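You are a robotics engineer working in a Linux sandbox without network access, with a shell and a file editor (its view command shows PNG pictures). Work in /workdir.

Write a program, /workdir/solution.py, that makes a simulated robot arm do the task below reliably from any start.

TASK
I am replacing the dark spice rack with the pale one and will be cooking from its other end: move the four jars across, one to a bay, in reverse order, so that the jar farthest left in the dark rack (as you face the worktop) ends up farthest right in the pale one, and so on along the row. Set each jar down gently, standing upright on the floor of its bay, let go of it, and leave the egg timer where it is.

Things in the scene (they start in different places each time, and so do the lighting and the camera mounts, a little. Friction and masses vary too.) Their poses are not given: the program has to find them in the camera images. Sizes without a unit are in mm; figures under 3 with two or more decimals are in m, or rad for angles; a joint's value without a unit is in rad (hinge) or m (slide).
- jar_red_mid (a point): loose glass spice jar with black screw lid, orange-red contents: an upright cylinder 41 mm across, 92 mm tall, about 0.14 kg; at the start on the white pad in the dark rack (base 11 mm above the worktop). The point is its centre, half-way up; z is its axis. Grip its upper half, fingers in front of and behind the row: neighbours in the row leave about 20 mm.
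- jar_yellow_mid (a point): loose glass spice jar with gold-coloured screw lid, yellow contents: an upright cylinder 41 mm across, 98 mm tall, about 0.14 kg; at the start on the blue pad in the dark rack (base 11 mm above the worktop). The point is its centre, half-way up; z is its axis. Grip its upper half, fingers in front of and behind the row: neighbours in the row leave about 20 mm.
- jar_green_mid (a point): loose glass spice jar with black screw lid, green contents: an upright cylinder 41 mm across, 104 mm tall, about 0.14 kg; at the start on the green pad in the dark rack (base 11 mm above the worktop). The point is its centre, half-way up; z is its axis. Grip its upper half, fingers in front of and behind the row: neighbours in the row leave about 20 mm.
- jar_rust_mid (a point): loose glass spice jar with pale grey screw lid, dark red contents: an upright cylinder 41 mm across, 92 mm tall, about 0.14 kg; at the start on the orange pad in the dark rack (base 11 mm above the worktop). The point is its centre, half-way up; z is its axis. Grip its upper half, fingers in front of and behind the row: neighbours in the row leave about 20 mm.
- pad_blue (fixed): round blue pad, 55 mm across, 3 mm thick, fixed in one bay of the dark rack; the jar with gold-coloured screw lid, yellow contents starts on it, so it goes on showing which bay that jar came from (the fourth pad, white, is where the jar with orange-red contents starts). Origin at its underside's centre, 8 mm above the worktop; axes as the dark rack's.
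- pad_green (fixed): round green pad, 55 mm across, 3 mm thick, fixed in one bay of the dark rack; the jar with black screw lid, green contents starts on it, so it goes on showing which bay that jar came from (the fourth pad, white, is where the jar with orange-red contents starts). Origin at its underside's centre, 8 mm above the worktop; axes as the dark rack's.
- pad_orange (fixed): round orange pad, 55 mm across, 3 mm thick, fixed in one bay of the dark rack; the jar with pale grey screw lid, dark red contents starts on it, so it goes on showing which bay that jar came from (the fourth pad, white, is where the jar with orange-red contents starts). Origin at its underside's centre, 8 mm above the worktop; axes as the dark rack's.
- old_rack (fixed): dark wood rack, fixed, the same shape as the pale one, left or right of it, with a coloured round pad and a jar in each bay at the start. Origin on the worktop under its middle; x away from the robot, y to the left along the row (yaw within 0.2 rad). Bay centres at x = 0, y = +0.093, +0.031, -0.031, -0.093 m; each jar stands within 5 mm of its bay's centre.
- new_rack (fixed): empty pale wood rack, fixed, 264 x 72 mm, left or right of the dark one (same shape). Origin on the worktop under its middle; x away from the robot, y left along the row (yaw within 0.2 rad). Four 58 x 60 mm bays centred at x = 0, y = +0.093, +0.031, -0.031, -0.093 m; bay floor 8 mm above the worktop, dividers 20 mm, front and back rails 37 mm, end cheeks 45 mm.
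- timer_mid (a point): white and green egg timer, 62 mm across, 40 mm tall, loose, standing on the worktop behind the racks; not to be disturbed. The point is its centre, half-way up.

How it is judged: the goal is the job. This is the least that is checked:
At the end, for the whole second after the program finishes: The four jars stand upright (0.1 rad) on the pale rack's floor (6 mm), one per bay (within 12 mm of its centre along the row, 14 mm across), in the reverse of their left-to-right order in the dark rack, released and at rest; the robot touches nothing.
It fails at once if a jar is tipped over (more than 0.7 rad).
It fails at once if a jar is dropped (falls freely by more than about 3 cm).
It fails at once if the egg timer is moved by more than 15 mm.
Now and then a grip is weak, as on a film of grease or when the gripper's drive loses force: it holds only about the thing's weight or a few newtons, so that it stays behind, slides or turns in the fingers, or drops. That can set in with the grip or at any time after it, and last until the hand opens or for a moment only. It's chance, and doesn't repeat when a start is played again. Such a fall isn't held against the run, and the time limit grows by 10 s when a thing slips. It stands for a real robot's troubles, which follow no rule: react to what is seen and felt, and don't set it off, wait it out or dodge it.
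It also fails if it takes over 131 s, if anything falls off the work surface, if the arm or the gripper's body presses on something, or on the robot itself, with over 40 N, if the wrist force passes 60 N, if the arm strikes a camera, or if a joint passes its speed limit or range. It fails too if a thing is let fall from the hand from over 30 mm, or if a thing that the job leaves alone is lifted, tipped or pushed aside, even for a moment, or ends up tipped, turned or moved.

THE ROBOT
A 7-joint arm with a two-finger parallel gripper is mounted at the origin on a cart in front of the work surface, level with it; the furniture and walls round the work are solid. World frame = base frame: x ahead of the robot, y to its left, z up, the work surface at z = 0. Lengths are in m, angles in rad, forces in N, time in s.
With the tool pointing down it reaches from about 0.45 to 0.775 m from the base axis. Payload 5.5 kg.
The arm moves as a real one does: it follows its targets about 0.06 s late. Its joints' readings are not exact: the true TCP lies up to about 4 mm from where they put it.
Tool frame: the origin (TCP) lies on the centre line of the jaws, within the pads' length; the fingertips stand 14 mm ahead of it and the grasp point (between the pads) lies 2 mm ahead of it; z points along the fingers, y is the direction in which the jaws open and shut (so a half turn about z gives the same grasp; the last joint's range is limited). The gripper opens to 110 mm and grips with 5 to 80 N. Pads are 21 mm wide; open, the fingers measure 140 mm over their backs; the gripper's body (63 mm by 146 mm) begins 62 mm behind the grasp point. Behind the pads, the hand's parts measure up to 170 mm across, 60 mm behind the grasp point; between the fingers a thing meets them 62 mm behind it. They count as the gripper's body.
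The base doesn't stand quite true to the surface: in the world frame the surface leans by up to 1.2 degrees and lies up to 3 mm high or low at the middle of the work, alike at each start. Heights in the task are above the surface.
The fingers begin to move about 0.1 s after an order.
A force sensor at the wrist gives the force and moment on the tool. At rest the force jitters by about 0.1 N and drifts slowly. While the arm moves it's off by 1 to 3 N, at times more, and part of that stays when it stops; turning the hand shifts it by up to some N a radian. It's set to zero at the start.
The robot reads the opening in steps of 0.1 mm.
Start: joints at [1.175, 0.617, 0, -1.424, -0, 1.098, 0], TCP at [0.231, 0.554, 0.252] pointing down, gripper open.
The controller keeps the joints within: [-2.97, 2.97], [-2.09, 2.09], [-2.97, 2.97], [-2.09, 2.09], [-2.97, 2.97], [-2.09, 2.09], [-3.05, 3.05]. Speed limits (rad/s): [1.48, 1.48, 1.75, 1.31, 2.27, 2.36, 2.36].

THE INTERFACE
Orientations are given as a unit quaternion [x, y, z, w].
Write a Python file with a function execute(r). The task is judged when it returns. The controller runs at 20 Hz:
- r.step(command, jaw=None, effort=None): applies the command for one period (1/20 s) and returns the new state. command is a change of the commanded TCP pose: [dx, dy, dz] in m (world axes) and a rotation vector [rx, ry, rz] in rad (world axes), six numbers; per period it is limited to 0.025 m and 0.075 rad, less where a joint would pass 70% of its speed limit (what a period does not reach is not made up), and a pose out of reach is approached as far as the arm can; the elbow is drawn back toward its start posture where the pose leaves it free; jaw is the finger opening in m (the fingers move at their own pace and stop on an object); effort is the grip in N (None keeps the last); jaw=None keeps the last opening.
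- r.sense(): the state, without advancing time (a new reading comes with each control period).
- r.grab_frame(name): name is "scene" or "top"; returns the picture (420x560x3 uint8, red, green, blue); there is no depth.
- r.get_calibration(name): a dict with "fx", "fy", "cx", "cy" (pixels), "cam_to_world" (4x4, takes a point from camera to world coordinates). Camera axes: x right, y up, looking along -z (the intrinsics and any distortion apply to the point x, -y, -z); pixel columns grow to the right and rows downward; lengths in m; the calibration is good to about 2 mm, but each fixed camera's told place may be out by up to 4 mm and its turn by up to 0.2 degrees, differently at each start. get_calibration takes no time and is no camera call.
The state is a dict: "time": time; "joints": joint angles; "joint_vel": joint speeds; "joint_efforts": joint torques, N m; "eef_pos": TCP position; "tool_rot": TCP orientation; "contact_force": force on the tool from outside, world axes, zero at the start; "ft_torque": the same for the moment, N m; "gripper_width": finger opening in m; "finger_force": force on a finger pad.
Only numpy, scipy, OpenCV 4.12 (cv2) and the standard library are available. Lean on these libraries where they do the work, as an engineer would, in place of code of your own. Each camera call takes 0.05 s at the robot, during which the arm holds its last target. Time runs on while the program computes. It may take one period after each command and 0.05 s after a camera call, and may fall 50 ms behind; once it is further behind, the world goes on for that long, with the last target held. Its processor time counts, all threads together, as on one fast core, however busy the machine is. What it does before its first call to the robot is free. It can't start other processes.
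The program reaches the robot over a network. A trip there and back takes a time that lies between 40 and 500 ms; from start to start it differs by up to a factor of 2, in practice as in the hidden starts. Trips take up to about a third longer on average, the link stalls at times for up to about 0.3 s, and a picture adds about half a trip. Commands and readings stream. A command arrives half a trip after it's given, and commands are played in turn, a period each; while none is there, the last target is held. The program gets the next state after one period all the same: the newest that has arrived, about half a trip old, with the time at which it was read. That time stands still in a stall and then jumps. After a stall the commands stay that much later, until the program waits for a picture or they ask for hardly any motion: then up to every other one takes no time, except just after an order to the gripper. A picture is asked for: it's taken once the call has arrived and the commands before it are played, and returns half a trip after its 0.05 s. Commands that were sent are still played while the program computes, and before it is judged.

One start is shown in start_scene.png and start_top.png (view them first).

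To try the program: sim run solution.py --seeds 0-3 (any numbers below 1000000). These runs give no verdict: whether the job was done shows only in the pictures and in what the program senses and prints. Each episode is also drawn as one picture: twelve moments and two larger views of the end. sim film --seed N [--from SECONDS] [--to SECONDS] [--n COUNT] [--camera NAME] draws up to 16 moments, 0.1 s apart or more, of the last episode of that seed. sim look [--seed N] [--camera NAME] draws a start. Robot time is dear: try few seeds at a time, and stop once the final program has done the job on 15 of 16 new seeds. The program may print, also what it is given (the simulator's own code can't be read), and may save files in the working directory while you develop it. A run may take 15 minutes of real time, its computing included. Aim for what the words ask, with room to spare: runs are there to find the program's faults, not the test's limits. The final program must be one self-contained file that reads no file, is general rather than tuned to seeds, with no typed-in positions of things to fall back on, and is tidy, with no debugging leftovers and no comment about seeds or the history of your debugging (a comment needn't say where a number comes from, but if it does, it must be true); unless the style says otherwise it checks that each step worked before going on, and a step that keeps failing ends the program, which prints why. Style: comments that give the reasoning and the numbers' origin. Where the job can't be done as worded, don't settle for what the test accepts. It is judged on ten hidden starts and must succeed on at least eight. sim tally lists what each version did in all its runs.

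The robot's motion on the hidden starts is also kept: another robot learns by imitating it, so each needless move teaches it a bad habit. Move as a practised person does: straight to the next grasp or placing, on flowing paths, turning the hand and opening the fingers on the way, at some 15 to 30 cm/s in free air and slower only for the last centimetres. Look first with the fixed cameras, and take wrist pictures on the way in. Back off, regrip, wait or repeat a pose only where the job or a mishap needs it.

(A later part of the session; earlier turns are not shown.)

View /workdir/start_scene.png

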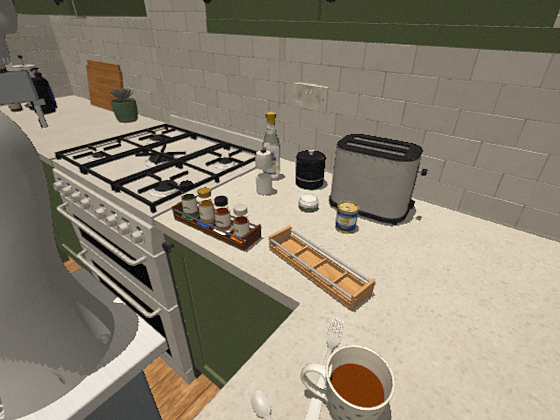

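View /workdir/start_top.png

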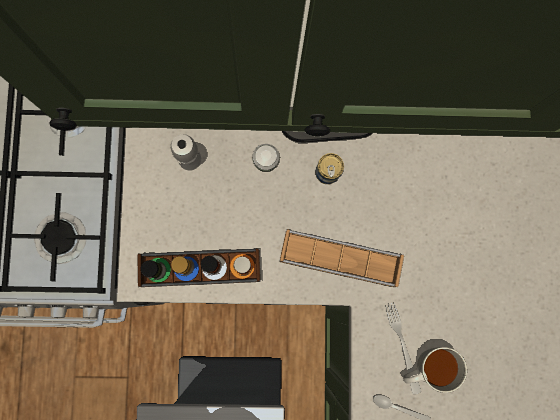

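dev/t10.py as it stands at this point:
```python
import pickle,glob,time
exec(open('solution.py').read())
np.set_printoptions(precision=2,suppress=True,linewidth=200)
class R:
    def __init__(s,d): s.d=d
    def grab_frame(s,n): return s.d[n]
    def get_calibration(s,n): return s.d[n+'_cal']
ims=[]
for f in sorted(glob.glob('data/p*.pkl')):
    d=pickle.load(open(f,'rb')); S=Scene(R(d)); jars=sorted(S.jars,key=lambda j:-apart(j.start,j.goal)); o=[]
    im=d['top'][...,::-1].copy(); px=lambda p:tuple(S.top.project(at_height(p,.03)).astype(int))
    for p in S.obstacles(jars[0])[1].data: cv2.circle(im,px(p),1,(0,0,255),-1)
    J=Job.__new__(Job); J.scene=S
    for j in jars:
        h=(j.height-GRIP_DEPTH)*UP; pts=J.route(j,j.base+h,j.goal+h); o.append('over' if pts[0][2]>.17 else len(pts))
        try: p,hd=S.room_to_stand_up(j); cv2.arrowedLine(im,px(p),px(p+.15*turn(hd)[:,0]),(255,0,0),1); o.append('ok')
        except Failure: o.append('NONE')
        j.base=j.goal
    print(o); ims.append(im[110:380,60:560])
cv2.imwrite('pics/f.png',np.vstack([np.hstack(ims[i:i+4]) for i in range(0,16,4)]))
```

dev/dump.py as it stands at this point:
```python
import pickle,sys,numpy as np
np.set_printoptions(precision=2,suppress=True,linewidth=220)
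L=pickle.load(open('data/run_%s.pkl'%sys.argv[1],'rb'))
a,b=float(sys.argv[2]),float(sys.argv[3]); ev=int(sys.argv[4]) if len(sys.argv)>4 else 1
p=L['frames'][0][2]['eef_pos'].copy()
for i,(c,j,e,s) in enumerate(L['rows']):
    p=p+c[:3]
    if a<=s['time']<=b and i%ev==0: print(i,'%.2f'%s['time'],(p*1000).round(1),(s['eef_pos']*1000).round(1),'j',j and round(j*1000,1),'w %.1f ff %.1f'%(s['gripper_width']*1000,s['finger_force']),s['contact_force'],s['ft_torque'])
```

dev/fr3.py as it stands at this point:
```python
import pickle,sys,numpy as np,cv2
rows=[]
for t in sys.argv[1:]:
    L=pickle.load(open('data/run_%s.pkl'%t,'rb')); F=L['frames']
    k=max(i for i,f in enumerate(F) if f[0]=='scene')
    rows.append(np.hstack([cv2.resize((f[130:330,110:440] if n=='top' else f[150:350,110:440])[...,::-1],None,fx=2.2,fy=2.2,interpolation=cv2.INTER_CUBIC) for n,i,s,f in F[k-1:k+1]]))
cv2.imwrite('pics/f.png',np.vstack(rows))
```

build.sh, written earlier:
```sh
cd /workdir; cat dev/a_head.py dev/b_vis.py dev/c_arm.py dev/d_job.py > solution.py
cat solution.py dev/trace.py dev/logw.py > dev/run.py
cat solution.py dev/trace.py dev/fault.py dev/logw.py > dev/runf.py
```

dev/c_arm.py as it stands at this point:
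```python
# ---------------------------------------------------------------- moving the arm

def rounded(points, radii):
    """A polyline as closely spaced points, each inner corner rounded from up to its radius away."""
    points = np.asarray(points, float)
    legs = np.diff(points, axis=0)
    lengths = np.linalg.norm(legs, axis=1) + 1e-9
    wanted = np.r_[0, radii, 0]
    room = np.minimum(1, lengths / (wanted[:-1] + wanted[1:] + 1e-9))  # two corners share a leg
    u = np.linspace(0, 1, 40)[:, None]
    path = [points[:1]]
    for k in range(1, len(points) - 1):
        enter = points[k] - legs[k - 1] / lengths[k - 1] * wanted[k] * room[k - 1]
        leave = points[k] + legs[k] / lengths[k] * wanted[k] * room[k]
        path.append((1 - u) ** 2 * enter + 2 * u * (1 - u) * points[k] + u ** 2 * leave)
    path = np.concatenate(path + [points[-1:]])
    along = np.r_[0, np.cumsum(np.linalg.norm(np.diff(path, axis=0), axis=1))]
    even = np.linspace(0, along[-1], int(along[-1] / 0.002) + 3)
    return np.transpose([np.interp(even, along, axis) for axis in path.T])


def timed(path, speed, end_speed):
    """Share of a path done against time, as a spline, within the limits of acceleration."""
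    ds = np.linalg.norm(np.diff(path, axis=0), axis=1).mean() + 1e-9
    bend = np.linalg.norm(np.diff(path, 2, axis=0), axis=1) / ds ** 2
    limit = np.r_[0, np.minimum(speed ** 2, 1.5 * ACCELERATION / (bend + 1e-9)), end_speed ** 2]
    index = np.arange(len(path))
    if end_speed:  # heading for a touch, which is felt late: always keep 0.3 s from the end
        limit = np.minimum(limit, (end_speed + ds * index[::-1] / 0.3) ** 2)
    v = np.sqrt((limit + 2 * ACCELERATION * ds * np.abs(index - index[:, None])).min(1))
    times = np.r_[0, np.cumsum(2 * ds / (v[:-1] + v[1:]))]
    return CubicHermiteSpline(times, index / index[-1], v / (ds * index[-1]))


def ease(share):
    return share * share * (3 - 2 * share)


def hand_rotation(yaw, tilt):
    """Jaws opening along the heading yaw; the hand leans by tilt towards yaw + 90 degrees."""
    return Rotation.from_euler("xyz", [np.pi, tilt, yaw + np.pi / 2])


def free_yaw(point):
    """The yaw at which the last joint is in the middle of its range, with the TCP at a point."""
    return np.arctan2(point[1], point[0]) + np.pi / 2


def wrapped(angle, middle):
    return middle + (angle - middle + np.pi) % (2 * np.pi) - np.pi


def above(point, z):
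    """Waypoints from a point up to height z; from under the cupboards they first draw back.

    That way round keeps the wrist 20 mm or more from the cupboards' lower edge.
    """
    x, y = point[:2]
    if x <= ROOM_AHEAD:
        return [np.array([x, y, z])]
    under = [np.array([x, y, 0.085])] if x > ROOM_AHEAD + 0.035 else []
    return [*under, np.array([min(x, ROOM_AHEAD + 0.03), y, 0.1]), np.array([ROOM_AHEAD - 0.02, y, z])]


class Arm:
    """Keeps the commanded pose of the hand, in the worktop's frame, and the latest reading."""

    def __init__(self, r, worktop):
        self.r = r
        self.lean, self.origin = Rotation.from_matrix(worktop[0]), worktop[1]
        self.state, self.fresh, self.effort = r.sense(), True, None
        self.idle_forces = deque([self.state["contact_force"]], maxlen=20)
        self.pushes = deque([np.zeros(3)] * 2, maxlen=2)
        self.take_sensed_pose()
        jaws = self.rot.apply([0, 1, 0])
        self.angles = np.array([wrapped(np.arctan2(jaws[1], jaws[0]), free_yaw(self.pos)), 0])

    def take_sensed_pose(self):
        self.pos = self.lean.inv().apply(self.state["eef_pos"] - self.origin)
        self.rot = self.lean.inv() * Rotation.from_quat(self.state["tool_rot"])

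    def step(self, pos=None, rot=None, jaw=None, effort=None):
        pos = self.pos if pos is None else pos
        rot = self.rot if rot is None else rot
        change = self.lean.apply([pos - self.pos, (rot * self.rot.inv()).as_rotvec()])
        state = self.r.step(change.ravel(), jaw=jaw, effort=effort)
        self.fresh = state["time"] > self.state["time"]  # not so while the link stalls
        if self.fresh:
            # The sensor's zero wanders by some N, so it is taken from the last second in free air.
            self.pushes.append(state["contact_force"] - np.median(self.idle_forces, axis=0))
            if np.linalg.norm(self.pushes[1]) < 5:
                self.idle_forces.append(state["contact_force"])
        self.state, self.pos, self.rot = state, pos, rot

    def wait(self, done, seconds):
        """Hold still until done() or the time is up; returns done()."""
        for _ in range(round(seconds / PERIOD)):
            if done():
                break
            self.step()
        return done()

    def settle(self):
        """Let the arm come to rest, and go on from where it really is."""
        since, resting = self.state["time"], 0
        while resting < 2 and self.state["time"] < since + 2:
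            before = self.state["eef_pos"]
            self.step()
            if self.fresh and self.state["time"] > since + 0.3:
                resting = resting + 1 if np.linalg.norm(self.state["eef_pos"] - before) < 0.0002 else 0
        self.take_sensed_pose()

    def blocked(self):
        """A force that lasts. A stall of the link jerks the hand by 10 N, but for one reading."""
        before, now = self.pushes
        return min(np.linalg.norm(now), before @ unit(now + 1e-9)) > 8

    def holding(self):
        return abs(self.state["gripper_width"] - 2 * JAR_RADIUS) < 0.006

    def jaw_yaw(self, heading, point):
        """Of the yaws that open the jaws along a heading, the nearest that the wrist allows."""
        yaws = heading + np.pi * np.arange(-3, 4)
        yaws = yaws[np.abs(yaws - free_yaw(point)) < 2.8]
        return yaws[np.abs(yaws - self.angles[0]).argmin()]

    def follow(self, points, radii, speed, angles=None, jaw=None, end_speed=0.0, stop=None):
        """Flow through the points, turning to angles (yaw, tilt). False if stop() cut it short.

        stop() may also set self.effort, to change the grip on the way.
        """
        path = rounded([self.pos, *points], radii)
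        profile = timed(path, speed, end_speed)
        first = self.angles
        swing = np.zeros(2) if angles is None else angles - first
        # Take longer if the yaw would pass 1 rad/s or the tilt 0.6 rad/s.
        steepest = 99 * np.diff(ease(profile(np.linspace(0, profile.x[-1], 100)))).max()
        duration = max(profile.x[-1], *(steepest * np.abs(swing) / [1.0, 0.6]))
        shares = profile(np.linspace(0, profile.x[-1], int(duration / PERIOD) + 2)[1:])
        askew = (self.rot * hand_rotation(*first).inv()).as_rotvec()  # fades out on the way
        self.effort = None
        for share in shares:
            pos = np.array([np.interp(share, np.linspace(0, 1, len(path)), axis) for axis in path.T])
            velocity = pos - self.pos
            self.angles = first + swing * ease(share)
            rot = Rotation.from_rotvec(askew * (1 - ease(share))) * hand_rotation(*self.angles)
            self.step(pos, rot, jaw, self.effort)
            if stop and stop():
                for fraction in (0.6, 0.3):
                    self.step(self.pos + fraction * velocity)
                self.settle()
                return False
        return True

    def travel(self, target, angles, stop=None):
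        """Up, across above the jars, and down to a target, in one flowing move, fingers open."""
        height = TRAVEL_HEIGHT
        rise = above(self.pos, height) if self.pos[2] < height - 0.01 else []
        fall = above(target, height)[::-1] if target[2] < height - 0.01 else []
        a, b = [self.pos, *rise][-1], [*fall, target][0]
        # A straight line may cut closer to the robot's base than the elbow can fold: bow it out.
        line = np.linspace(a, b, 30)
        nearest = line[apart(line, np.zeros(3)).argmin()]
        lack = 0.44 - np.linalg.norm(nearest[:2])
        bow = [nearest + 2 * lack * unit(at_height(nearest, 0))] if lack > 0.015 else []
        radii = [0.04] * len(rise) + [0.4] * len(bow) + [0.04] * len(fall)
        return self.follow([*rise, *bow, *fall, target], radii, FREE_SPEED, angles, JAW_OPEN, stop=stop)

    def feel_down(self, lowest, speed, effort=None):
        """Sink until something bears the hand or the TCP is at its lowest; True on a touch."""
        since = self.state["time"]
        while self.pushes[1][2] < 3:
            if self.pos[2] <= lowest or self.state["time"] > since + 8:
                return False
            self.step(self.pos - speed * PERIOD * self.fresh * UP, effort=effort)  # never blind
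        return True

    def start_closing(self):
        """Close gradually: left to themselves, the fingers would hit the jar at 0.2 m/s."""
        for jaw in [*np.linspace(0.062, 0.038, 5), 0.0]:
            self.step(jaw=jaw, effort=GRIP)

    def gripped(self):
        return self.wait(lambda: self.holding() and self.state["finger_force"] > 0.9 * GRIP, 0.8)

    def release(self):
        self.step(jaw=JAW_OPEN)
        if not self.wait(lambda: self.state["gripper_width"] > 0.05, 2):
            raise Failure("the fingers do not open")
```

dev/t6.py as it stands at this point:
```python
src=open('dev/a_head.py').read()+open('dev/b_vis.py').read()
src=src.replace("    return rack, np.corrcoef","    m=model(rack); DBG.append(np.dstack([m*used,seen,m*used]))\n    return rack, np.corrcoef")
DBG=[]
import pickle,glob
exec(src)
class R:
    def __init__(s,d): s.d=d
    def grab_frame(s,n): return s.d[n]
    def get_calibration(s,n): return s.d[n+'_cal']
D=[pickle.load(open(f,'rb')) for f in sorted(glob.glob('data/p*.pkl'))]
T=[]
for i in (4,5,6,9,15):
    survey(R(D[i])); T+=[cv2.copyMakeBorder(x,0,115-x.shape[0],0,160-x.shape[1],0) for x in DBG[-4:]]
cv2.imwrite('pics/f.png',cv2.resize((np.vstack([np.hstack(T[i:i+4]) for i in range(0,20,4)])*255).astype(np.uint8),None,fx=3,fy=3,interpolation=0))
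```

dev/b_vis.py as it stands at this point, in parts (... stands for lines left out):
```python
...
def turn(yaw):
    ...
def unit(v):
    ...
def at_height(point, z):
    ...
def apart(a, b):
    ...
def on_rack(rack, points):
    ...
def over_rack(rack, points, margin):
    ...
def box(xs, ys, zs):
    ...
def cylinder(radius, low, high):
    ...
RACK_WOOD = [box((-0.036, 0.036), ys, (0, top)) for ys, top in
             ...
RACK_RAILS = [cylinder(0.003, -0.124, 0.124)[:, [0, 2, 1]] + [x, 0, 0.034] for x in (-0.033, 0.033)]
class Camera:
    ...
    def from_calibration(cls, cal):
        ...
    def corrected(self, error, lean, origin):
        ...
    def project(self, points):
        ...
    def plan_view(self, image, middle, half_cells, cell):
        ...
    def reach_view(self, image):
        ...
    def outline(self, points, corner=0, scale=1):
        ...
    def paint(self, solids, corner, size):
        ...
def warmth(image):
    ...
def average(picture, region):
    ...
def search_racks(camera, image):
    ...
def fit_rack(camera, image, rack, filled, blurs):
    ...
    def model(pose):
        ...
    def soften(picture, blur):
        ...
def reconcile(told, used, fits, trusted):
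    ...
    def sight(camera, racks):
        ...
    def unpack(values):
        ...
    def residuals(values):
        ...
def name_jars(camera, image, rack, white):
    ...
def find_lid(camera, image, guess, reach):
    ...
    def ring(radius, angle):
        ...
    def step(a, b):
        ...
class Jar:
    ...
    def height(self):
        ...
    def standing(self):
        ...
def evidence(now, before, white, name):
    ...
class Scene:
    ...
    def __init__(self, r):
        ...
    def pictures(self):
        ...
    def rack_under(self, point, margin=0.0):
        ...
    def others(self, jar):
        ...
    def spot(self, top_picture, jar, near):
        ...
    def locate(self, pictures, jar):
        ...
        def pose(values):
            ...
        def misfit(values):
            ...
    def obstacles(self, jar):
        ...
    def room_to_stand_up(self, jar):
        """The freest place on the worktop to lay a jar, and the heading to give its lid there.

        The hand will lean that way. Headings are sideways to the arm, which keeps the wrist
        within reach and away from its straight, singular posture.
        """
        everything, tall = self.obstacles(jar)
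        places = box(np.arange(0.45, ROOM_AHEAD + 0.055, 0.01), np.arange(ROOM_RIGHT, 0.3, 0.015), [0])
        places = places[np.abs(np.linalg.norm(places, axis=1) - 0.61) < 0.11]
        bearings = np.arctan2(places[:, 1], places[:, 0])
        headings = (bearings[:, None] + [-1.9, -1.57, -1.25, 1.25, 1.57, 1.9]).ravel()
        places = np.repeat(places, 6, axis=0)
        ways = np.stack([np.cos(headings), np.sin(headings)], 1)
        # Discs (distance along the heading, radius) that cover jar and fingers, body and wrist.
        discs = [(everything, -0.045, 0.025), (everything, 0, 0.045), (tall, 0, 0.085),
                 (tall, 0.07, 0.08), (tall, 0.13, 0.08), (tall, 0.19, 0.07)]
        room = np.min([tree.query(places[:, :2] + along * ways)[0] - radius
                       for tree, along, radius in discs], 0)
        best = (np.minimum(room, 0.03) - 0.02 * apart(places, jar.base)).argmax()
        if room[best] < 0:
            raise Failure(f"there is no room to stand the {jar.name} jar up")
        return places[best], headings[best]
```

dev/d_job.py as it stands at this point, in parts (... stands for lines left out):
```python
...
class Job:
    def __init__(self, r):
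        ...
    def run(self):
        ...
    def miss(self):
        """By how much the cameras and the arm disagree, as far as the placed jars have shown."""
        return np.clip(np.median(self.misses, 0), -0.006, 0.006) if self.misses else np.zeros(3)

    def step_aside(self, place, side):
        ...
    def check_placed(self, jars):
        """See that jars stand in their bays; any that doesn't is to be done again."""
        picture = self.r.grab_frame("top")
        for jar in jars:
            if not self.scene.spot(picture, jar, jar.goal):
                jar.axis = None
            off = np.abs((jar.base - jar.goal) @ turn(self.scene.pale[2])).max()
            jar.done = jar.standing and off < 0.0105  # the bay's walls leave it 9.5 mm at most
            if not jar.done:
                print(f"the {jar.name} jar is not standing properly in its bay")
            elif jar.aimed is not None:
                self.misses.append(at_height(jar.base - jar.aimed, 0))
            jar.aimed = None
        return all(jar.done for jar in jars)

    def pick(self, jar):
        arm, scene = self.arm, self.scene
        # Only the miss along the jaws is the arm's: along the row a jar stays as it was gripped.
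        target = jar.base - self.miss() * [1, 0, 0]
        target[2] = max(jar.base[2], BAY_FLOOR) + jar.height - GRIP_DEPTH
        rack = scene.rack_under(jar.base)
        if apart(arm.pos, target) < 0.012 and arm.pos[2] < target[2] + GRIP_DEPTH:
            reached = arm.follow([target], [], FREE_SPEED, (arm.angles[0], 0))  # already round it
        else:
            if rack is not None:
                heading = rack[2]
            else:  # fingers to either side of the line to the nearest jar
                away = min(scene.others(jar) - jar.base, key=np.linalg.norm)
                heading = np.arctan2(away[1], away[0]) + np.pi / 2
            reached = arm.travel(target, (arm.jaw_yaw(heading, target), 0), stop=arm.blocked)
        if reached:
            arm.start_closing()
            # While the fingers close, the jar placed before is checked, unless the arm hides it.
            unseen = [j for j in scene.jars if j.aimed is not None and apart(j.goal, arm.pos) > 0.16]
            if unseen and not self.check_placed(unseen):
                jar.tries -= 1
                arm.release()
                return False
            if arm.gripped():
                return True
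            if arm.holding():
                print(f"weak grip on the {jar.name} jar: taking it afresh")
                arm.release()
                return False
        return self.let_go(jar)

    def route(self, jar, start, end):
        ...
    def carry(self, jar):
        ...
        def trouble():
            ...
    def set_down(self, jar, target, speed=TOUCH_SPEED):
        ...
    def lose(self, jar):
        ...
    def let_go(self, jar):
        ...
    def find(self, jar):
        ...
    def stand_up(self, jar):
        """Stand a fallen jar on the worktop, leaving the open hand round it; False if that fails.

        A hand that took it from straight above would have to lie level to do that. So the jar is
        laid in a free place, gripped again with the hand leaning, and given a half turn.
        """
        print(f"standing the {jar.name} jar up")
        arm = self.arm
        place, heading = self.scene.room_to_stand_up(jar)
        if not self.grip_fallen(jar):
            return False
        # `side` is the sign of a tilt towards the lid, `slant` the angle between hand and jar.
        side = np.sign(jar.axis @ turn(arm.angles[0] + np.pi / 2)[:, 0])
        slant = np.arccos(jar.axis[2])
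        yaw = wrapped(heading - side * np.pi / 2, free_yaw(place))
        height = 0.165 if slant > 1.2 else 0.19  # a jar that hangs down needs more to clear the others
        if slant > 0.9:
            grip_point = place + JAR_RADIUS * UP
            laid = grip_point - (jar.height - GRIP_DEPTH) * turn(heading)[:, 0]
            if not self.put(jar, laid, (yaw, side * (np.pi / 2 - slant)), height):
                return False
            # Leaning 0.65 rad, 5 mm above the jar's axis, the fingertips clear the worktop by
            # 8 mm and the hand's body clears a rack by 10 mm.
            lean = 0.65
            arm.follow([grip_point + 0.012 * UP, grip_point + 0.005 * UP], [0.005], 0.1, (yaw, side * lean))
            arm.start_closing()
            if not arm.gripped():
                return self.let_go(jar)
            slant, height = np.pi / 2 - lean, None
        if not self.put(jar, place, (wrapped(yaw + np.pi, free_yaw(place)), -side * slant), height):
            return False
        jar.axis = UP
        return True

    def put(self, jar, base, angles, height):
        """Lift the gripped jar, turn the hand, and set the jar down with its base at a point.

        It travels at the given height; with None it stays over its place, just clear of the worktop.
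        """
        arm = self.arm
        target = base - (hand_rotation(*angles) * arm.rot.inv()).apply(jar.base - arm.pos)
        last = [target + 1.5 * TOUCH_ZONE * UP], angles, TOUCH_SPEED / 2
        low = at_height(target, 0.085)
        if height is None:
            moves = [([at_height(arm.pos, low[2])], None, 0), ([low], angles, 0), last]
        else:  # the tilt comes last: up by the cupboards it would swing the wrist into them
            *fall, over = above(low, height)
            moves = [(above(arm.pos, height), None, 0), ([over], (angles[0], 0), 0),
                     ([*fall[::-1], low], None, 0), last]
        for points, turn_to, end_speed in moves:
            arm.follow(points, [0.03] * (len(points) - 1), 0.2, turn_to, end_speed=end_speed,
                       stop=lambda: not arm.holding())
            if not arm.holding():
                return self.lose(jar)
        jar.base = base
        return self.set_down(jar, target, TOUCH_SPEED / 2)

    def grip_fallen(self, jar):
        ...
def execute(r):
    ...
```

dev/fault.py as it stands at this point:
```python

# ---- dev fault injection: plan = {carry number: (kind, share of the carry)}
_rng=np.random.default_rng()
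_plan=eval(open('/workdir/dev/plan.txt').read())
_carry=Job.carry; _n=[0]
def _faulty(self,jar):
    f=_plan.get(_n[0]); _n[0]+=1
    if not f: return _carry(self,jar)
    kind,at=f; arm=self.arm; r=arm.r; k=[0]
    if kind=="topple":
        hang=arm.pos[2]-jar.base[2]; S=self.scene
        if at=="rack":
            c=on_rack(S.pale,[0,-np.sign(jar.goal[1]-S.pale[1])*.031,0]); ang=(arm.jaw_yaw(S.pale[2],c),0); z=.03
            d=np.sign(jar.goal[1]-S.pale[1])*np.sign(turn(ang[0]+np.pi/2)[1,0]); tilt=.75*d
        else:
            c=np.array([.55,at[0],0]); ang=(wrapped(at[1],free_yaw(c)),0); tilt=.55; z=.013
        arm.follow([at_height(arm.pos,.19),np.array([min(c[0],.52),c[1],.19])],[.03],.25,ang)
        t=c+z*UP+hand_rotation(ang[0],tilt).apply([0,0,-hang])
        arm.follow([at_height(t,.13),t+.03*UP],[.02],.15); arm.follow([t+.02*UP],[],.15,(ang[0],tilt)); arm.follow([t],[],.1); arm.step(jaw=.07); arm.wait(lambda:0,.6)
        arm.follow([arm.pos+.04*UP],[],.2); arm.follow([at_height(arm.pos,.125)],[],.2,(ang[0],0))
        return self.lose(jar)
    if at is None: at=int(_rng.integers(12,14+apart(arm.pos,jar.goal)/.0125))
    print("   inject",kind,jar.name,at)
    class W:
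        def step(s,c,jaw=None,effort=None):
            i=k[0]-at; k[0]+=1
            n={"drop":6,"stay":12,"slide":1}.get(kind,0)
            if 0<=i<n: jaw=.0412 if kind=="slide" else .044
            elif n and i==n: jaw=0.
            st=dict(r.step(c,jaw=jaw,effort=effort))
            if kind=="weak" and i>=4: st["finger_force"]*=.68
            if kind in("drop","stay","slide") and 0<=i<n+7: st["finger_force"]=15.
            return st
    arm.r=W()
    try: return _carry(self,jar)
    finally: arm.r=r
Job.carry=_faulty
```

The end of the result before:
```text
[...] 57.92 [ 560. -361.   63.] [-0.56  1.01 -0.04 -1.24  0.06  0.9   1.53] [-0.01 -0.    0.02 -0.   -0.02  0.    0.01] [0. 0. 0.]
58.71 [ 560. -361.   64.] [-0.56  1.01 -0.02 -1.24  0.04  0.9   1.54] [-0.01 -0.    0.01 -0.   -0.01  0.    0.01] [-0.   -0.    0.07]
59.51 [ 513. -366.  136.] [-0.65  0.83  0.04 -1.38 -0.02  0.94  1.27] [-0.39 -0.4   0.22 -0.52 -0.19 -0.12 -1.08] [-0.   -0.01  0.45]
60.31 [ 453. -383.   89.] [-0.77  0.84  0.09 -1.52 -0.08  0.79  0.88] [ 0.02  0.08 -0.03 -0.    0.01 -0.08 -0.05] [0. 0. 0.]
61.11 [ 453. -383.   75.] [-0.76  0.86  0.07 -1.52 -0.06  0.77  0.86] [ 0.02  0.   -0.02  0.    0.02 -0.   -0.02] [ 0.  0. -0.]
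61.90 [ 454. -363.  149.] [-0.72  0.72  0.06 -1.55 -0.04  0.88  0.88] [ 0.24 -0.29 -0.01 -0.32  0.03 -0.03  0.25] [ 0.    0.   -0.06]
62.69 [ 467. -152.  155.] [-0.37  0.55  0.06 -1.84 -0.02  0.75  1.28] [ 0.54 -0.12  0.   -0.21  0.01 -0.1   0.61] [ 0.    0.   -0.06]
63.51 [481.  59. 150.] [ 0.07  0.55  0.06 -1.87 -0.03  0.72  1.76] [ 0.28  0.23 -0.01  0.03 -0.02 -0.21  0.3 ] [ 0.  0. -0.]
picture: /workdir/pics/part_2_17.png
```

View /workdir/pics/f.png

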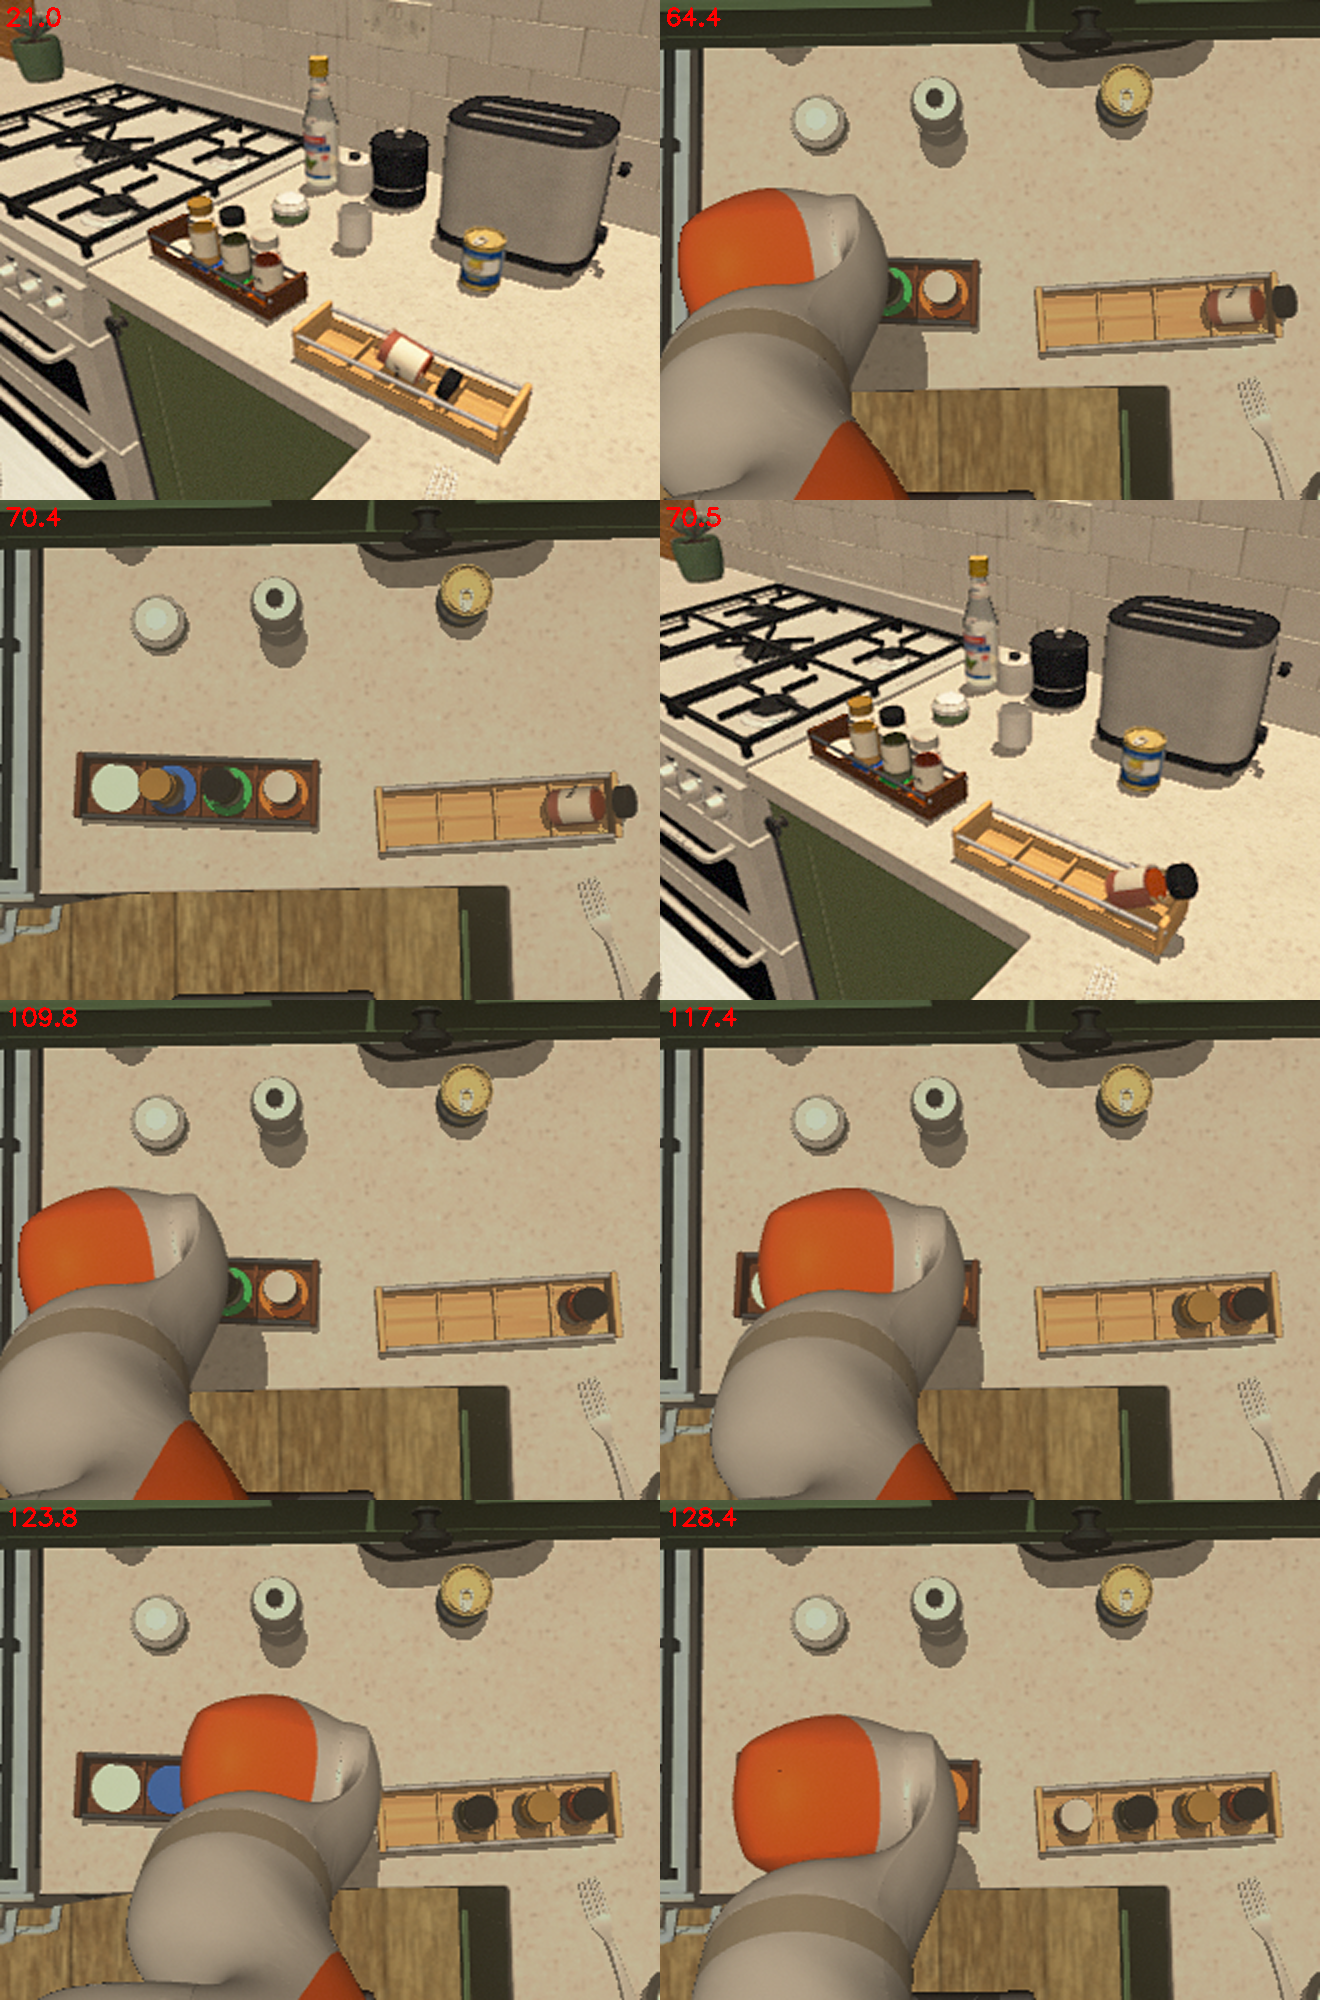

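```bash
cd /workdir; python3 - <<'E'
s=open('dev/c_arm.py').read()
s=s.replace("y, 0.1]), np.array([ROOM_AHEAD - 0.02, y, z])]","y, 0.115]), np.array([ROOM_AHEAD - 0.01, y, z])]").replace("keeps the wrist 20 mm or more","keeps the wrist 15 mm or more")
old=s[s.index("        # Take longer if the yaw"):s.index("            self.step(pos, rot, jaw, self.effort)")]
new='''        # The turn is eased in and out along the path, or in time if the path is a short one.
        # The move takes longer if the yaw would pass 1 rad/s or the tilt 0.6 rad/s.
        short = len(path) < 40

        def progress(steps):
            clock = np.linspace(0, 1, steps + 1)
            shares = np.clip(profile(clock * profile.x[-1]), 0, 1)
            return shares, ease(clock if short else shares)

        steepest = 100 * np.diff(progress(100)[1]).max()
        duration = max(profile.x[-1], *(steepest * np.abs(swing) / [1.0, 0.6]))
        askew = (self.rot * hand_rotation(*first).inv()).as_rotvec()  # fades out on the way
        self.effort = None
        for share, turned in np.transpose(progress(int(duration / PERIOD) + 1))[1:]:
            pos = np.array([np.interp(share, np.linspace(0, 1, len(path)), axis) for axis in path.T])
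            velocity = pos - self.pos
            self.angles = first + swing * turned
            rot = Rotation.from_rotvec(askew * (1 - turned)) * hand_rotation(*self.angles)
'''
s=s.replace(old,new)
open('dev/c_arm.py','w').write(s)

s=open('dev/b_vis.py').read()
s=s.replace("np.arange(0.45, ROOM_AHEAD + 0.055, 0.01)","np.arange(0.45, ROOM_AHEAD + 0.035, 0.01)")
open('dev/b_vis.py','w').write(s)

s=open('dev/d_job.py').read()
old=s[s.index("        last = [target + 1.5"):s.index("        for points, turn_to")]
new='''        # The hand tilts only low down: up by the cupboards that would swing the wrist into them.
        low = at_height(target, 0.1)
        rise = above(arm.pos, height) if height else [at_height(arm.pos, low[2])]
        *fall, over = above(low, height) if height else [low]
        moves = [(rise, (arm.angles[0], 0), 0), ([over], (angles[0], 0), 0), ([*fall[::-1], low], None, 0),
                 ([low - 0.01 * UP], angles, 0), ([target + 1.5 * TOUCH_ZONE * UP], None, TOUCH_SPEED / 2)]
'''
s=s.replace(old,new)
old=s[s.index("        if not self.put(jar, place, (wrapped"):s.index("    def put(")]
new='''        other_yaw = wrapped(yaw + np.pi, free_yaw(place))
        if not self.put(jar, place, (other_yaw, -side * slant), height):
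            return False
        # The jaws have centred the jar one way. Gripping it a quarter turn on centres it the other.
        quarter = np.pi / 2 * np.sign(free_yaw(place) - other_yaw)
        arm.follow([at_height(place, arm.pos[2] + 0.008)], [], 0.1, (other_yaw, 0))
        arm.follow([arm.pos], [], 0.1, (other_yaw + quarter, 0))
        jar.base, jar.axis = place + self.miss() * [1, 0, 0], UP
        return True

'''
s=s.replace(old,new)
s=s.replace('''            else:  # fingers to either side''','''            elif target[0] > ROOM_AHEAD:  # the hand comes in low, from the front
                heading = np.pi / 2
            else:  # fingers to either side''')
s=s.replace("            elif jar.aimed is not None:\n","            elif jar.aimed is not None and jar.tries == 1:\n")
s=s.replace('''        """By how much the cameras and the arm disagree, as far as the placed jars have shown."""
        return np.clip(np.median(self.misses, 0), -0.006, 0.006) if self.misses else np.zeros(3)''','''        """By how much cameras and arm disagree: the mean over the placed jars, shrunk while few."""
        return np.sum([np.zeros(3), *self.misses], 0) / (len(self.misses) + 0.5)''')
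open('dev/d_job.py','w').write(s)
s=open('dev/fault.py').read()
s=s.replace("tilt=.55","tilt=.7")
open('dev/fault.py','w').write(s)
E
sh dev/build.sh; python3 dev/t10.py;  echo '{0:("topple",(-0.07,3.1))}' > dev/plan.txt; sim run dev/runf.py --seeds 18;  echo '{1:("topple","rack")}' > dev/plan.txt; sim run dev/runf.py --seeds 19
```

```text
[4, 'ok', 4, 'ok', 4, 'ok', 2, 'ok']
[4, 'ok', 4, 'ok', 4, 'ok', 2, 'ok']
[4, 'ok', 4, 'ok', 4, 'ok', 2, 'ok']
[4, 'ok', 4, 'ok', 4, 'ok', 2, 'ok']
['over', 'ok', 4, 'ok', 4, 'ok', 2, 'ok']
[4, 'ok', 4, 'ok', 4, 'ok', 2, 'ok']
[4, 'ok', 4, 'ok', 4, 'ok', 2, 'ok']
[4, 'ok', 4, 'ok', 4, 'ok', 2, 'ok']
[4, 'ok', 4, 'ok', 4, 'ok', 2, 'ok']
[4, 'ok', 4, 'ok', 4, 'ok', 2, 'ok']
['over', 'ok', 4, 'ok', 4, 'NONE', 2, 'ok']
[4, 'ok', 4, 'ok', 4, 'ok', 2, 'ok']
[4, 'ok', 4, 'ok', 4, 'ok', 2, 'ok']
[4, 'ok', 4, 'ok', 4, 'ok', 2, 'ok']
[4, 'ok', 4, 'ok', 4, 'ok', 2, 'ok']
[4, 'ok', 4, 'ok', 4, 'ok', 2, 'ok']
seed 18: stopped at 10.77 s: the arm or the gripper's body pressed on something with over 40 N (gripper body/arm wrist3 on jar_yellow_c0) (10.77 s, 0.26 s of it while the program computed)
  peaks (forces smoothed over 0.04 s; joint_speed as a share of its limit): {'wrist_N': 51.91, 'joint_speed': 0.39}
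  printed:
    log 9fabb
seed 18 drawn, picture: /workdir/pics/film_47_18.png
1 run
seed 19: stopped at 19.24 s: the arm or the gripper's body pressed on something with over 40 N (gripper body/arm wrist3 on jar_green_c0) (19.24 s, 0.26 s of it while the program computed)
  peaks (forces smoothed over 0.04 s; joint_speed as a share of its limit): {'wrist_N': 42.55, 'joint_speed': 0.4}
  printed:
       10.2s set green True dz -4.0 maxF 9.7
       13.6s seen [('green', array([-0.7,  0. ]))]
    log 96c3d
seed 19 drawn, picture: /workdir/pics/film_48_19.png
1 run
```

```bash
cd /workdir; python3 - <<'E'
s=open('dev/fault.py').read()
s=s.replace("c=np.array([.55,at[0],0]); ang=(wrapped(at[1],free_yaw(c)),0);","c,hd=S.room_to_stand_up(jar); ang=(wrapped(hd-np.pi/2,free_yaw(c)),0);").replace("at_height(t,.13)","at_height(t,.115)").replace("at_height(arm.pos,.125)","at_height(arm.pos,.1)").replace("    if kind==\"topple\":\n","    if kind==\"topple\":\n        print('   inject topple')\n")
open('dev/fault.py','w').write(s)
E
sh dev/build.sh; echo '{1:("topple",0)}' > dev/plan.txt; sim run dev/runf.py --seeds 19;  echo '{0:("drop",26)}' > dev/plan.txt; sim run dev/runf.py --seeds 11;  echo '{3:("drop",15)}' > dev/plan.txt; sim run dev/runf.py --seeds 12
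```

```text
seed 19: ran (78.4 s, 0.72 s of it while the program computed)
  peaks (forces smoothed over 0.04 s; joint_speed as a share of its limit): {'wrist_N': 9.36, 'joint_speed': 0.6}
  printed:
       10.2s set green True dz -4.0 maxF 9.4
       13.6s seen [('green', array([-0.7,  0. ]))]
       inject topple
       13.7s spot [ 560. -345.    0.] -2.12
    the red jar slipped out of the fingers
       26.6s found red [ 562.2 -335.3   20.5] [-50.9 -86.1   0. ] False
    standing the red jar up
       26.6s spot [ 560. -345.    0.] -2.12
       37.2s set red True dz -3.0 maxF 9.2
       52.9s set red True dz -8.0 maxF -0.5
       63.2s set red True dz -5.0 maxF 9.0
       66.2s seen [('red', array([0.7, 2.1]))]
       69.8s set yellow True dz -2.0 maxF 9.1
       72.4s seen [('yellow', array([1.4, 1.4]))]
       75.3s set rust True dz -3.0 maxF 9.4
       77.1s seen [('green', array([-0.7,  0. ])), ('red', array([0.7, 2.1])), ('yellow', array([1.4, 1.4])), ('rust', array([ 0.7, -0.7]))]
    all four jars stand in the pale rack, in reverse order
    log 96c3d
seed 19 drawn, picture: /workdir/pics/film_49_19.png
1 run
seed 11: stopped at 13.97 s: the arm or the gripper's body pressed on something with over 40 N (gripper body/arm wrist3 on jar_yellow_c0) (13.97 s, 0.67 s of it while the program computed)
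  peaks (forces smoothed over 0.04 s; joint_speed as a share of its limit): {'wrist_N': 46.23, 'joint_speed': 0.47}
  printed:
       inject drop rust 26
    the rust jar slipped out of the fingers
       10.6s found rust [532.  -63.5  20.5] [-81.6 -57.9   0. ] False
    standing the rust jar up
       10.6s spot [ 500. -450.    0.] -2.63
    log bf6f5
seed 11 drawn, picture: /workdir/pics/film_50_11.png
1 run
seed 12: ran (35.06 s, 1.15 s of it while the program computed)
  peaks (forces smoothed over 0.04 s; joint_speed as a share of its limit): {'wrist_N': 11.01, 'joint_speed': 0.43}
  printed:
       10.2s set rust True dz -2.0 maxF 11.1
       13.7s seen [('rust', array([1.2, 1.6]))]
       17.7s set green True dz -0.0 maxF 11.1
       20.5s seen [('green', array([ 0.1, -0.7]))]
       24.1s set yellow True dz -1.0 maxF 11.1
       26.6s seen [('yellow', array([1.3, 0.9]))]
       inject drop red 15
    the red jar slipped out of the fingers
    stopped: the red jar slipped out and is nowhere to be seen on the worktop
    log e64e8
seed 12 drawn, picture: /workdir/pics/film_51_12.png
1 run
```

```bash
cd /workdir; python3 dev/dump.py bf6f5 13 14 2; python3 dev/dump.py 96c3d 50 54.5 4; python3 dev/fr3.py bf6f5 e64e8; sim film --seed 19 --from 34 --to 63 --n 16
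```

View /workdir/pics/f.png

```text
232 13.05 [476.8 -19.5 164.8] [462.3  14.6 170. ] j 70.0 w 70.0 ff 0.0 [ 0.21 -0.52  0.33] [-0.01 -0.   -0.01]
234 13.11 [487.7 -45.  161. ] [468.6  -0.2 167.8] j 70.0 w 70.0 ff 0.0 [-1.52 -0.82  1.17] [-0.02  0.01 -0.  ]
236 13.26 [496.8 -66.2 154.7] [482.  -32.1 163.1] j 70.0 w 70.0 ff 0.0 [ 1.38 -6.04 -0.07] [-0.37 -0.14 -0.02]
238 13.32 [502.3 -79.  141.8] [484.5 -37.6 162. ] j 70.0 w 70.0 ff 0.0 [-2.52  6.69  0.46] [0.42 0.16 0.01]
240 13.46 [504.7 -84.6 121.4] [497.4 -67.1 153.8] j 70.0 w 70.0 ff 0.0 [ 0.28 -1.65  1.26] [-0.12 -0.04 -0.  ]
242 13.55 [504.7 -84.5  94.3] [502.4 -78.9 141.7] j 70.0 w 70.0 ff 0.0 [-0.28 -2.37  2.42] [-0.12 -0.05  0.  ]
244 13.66 [504.6 -84.1  67.2] [505.  -84.7 119.2] j 70.0 w 70.0 ff 0.0 [ 0.49 -2.54  1.91] [-0.1  -0.04 -0.01]
246 13.75 [504.6 -83.8  46.2] [505.  -84.6  94.5] j 70.0 w 70.0 ff 0.0 [-1.06 -0.24  0.67] [-0.02  0.01 -0.01]
248 13.86 [504.5 -83.6  32.3] [504.6 -84.1  65.6] j 70.0 w 70.0 ff 0.0 [ 0.38  0.22 -1.27] [-0.01  0.02  0.  ]
960 50.08 [ 557.4 -350.    68.3] [ 557.4 -350.1   75.9] j None w 39.7 ff 15.0 [-0.05 -0.18 -2.14] [-1.18  0.73  0.02]
964 50.29 [ 557.4 -350.    65.9] [ 557.4 -350.    69.7] j None w 39.7 ff 15.0 [-0.23 -0.27 -1.22] [-1.17  0.72  0.01]
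968 50.49 [ 557.4 -350.    63.9] [ 557.4 -350.    66.7] j None w 39.9 ff 5.0 [-0.3  -0.4  -1.47] [-1.16  0.71  0.01]
972 50.67 [ 557.4 -350.    61.9] [ 557.4 -350.    65. ] j None w 39.9 ff 5.0 [ 0.01 -0.   -1.98] [-1.15  0.71  0.01]
976 50.89 [ 557.4 -349.9   59.9] [ 557.4 -350.    62.7] j None w 39.9 ff 5.0 [-0.   -0.59 -1.78] [-1.16  0.72  0.01]
980 51.09 [ 557.4 -349.9   57.9] [ 557.4 -350.    60.7] j None w 39.9 ff 5.0 [ 0.22  0.07 -1.53] [-1.15  0.71  0.01]
984 51.29 [ 557.4 -349.9   55.9] [ 557.4 -349.9   58.7] j None w 39.9 ff 5.0 [ 0.17  0.15 -1.47] [-1.15  0.71  0.01]
988 51.48 [ 557.4 -349.9   53.9] [ 557.4 -349.9   56.9] j None w 39.9 ff 5.0 [-0.25 -0.12 -1.49] [-1.15  0.71  0.03]
992 51.69 [ 557.4 -349.9   51.9] [ 557.4 -349.9   54.7] j None w 39.9 ff 5.0 [-0.21 -0.28 -1.73] [-1.16  0.72  0.02]
996 51.77 [ 557.4 -349.8   50.4] [ 557.4 -349.9   54. ] j None w 39.9 ff 5.0 [ 0.   -0.29 -1.89] [-1.15  0.71  0.02]
1000 52.09 [ 557.4 -349.8   49.9] [ 557.4 -349.9   51.2] j None w 39.9 ff 5.0 [-0.32  0.16 -1.59] [-1.13  0.7   0.  ]
1004 52.27 [ 557.4 -349.8   47.9] [ 557.4 -349.8   50.4] j None w 39.9 ff 5.0 [-0.36  0.25 -1.55] [-1.15  0.73  0.01]
1008 52.48 [ 557.4 -349.8   46.4] [ 557.4 -349.9   49.4] j 70.0 w 39.9 ff 5.0 [-0.41 -0.02 -1.85] [-1.16  0.72  0.02]
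1012 52.68 [ 557.4 -349.8   46.4] [ 557.4 -349.8   47.4] j None w 39.9 ff 5.0 [ 0.24  0.01 -1.54] [-1.16  0.73  0.  ]
1016 52.89 [ 557.4 -349.8   46.4] [ 557.4 -349.8   46.4] j None w 51.4 ff 0.0 [ 0.15  0.03 -0.52] [-1.    0.61  0.01]
1020 53.08 [ 557.5 -349.7   46.6] [ 557.4 -349.8   46.4] j None w 69.7 ff 0.0 [ 0.04 -0.16 -0.5 ] [-1.    0.61  0.01]
1024 53.29 [ 557.6 -349.6   46.9] [ 557.4 -349.8   46.4] j None w 70.0 ff 0.0 [-0.12 -0.29 -0.77] [-1.03  0.63  0.01]
1028 53.49 [ 557.8 -349.3   47.5] [ 557.4 -349.7   46.5] j None w 70.0 ff 0.0 [-0.03 -0.52 -0.35] [-0.99  0.61  0.02]
1032 53.69 [ 558.  -348.8   48.3] [ 557.6 -349.5   47. ] j None w 70.0 ff 0.0 [ 0.02 -0.43 -1.04] [-0.95  0.59  0.02]
1036 53.89 [ 558.4 -348.3   49.3] [ 557.8 -349.2   47.6] j None w 70.0 ff 0.0 [-0.17  0.05 -0.2 ] [-0.85  0.54  0.01]
1040 54.08 [ 558.8 -347.6   50.6] [ 558.1 -348.7   48.5] j None w 70.0 ff 0.0 [ 0.38 -0.03 -0.12] [-0.76  0.47  0.01]
1044 54.28 [ 559.2 -347.    51.9] [ 558.4 -348.1   49.6] j None w 70.0 ff 0.0 [ 0.15 -0.42 -0.61] [-0.65  0.4   0.  ]
1048 54.49 [ 559.5 -346.5   52.8] [ 558.9 -347.4   51. ] j None w 70.0 ff 0.0 [ 0.85 -0.52 -0.9 ] [-0.51  0.31  0.01]
picture: /workdir/pics/part_3_19.png
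```

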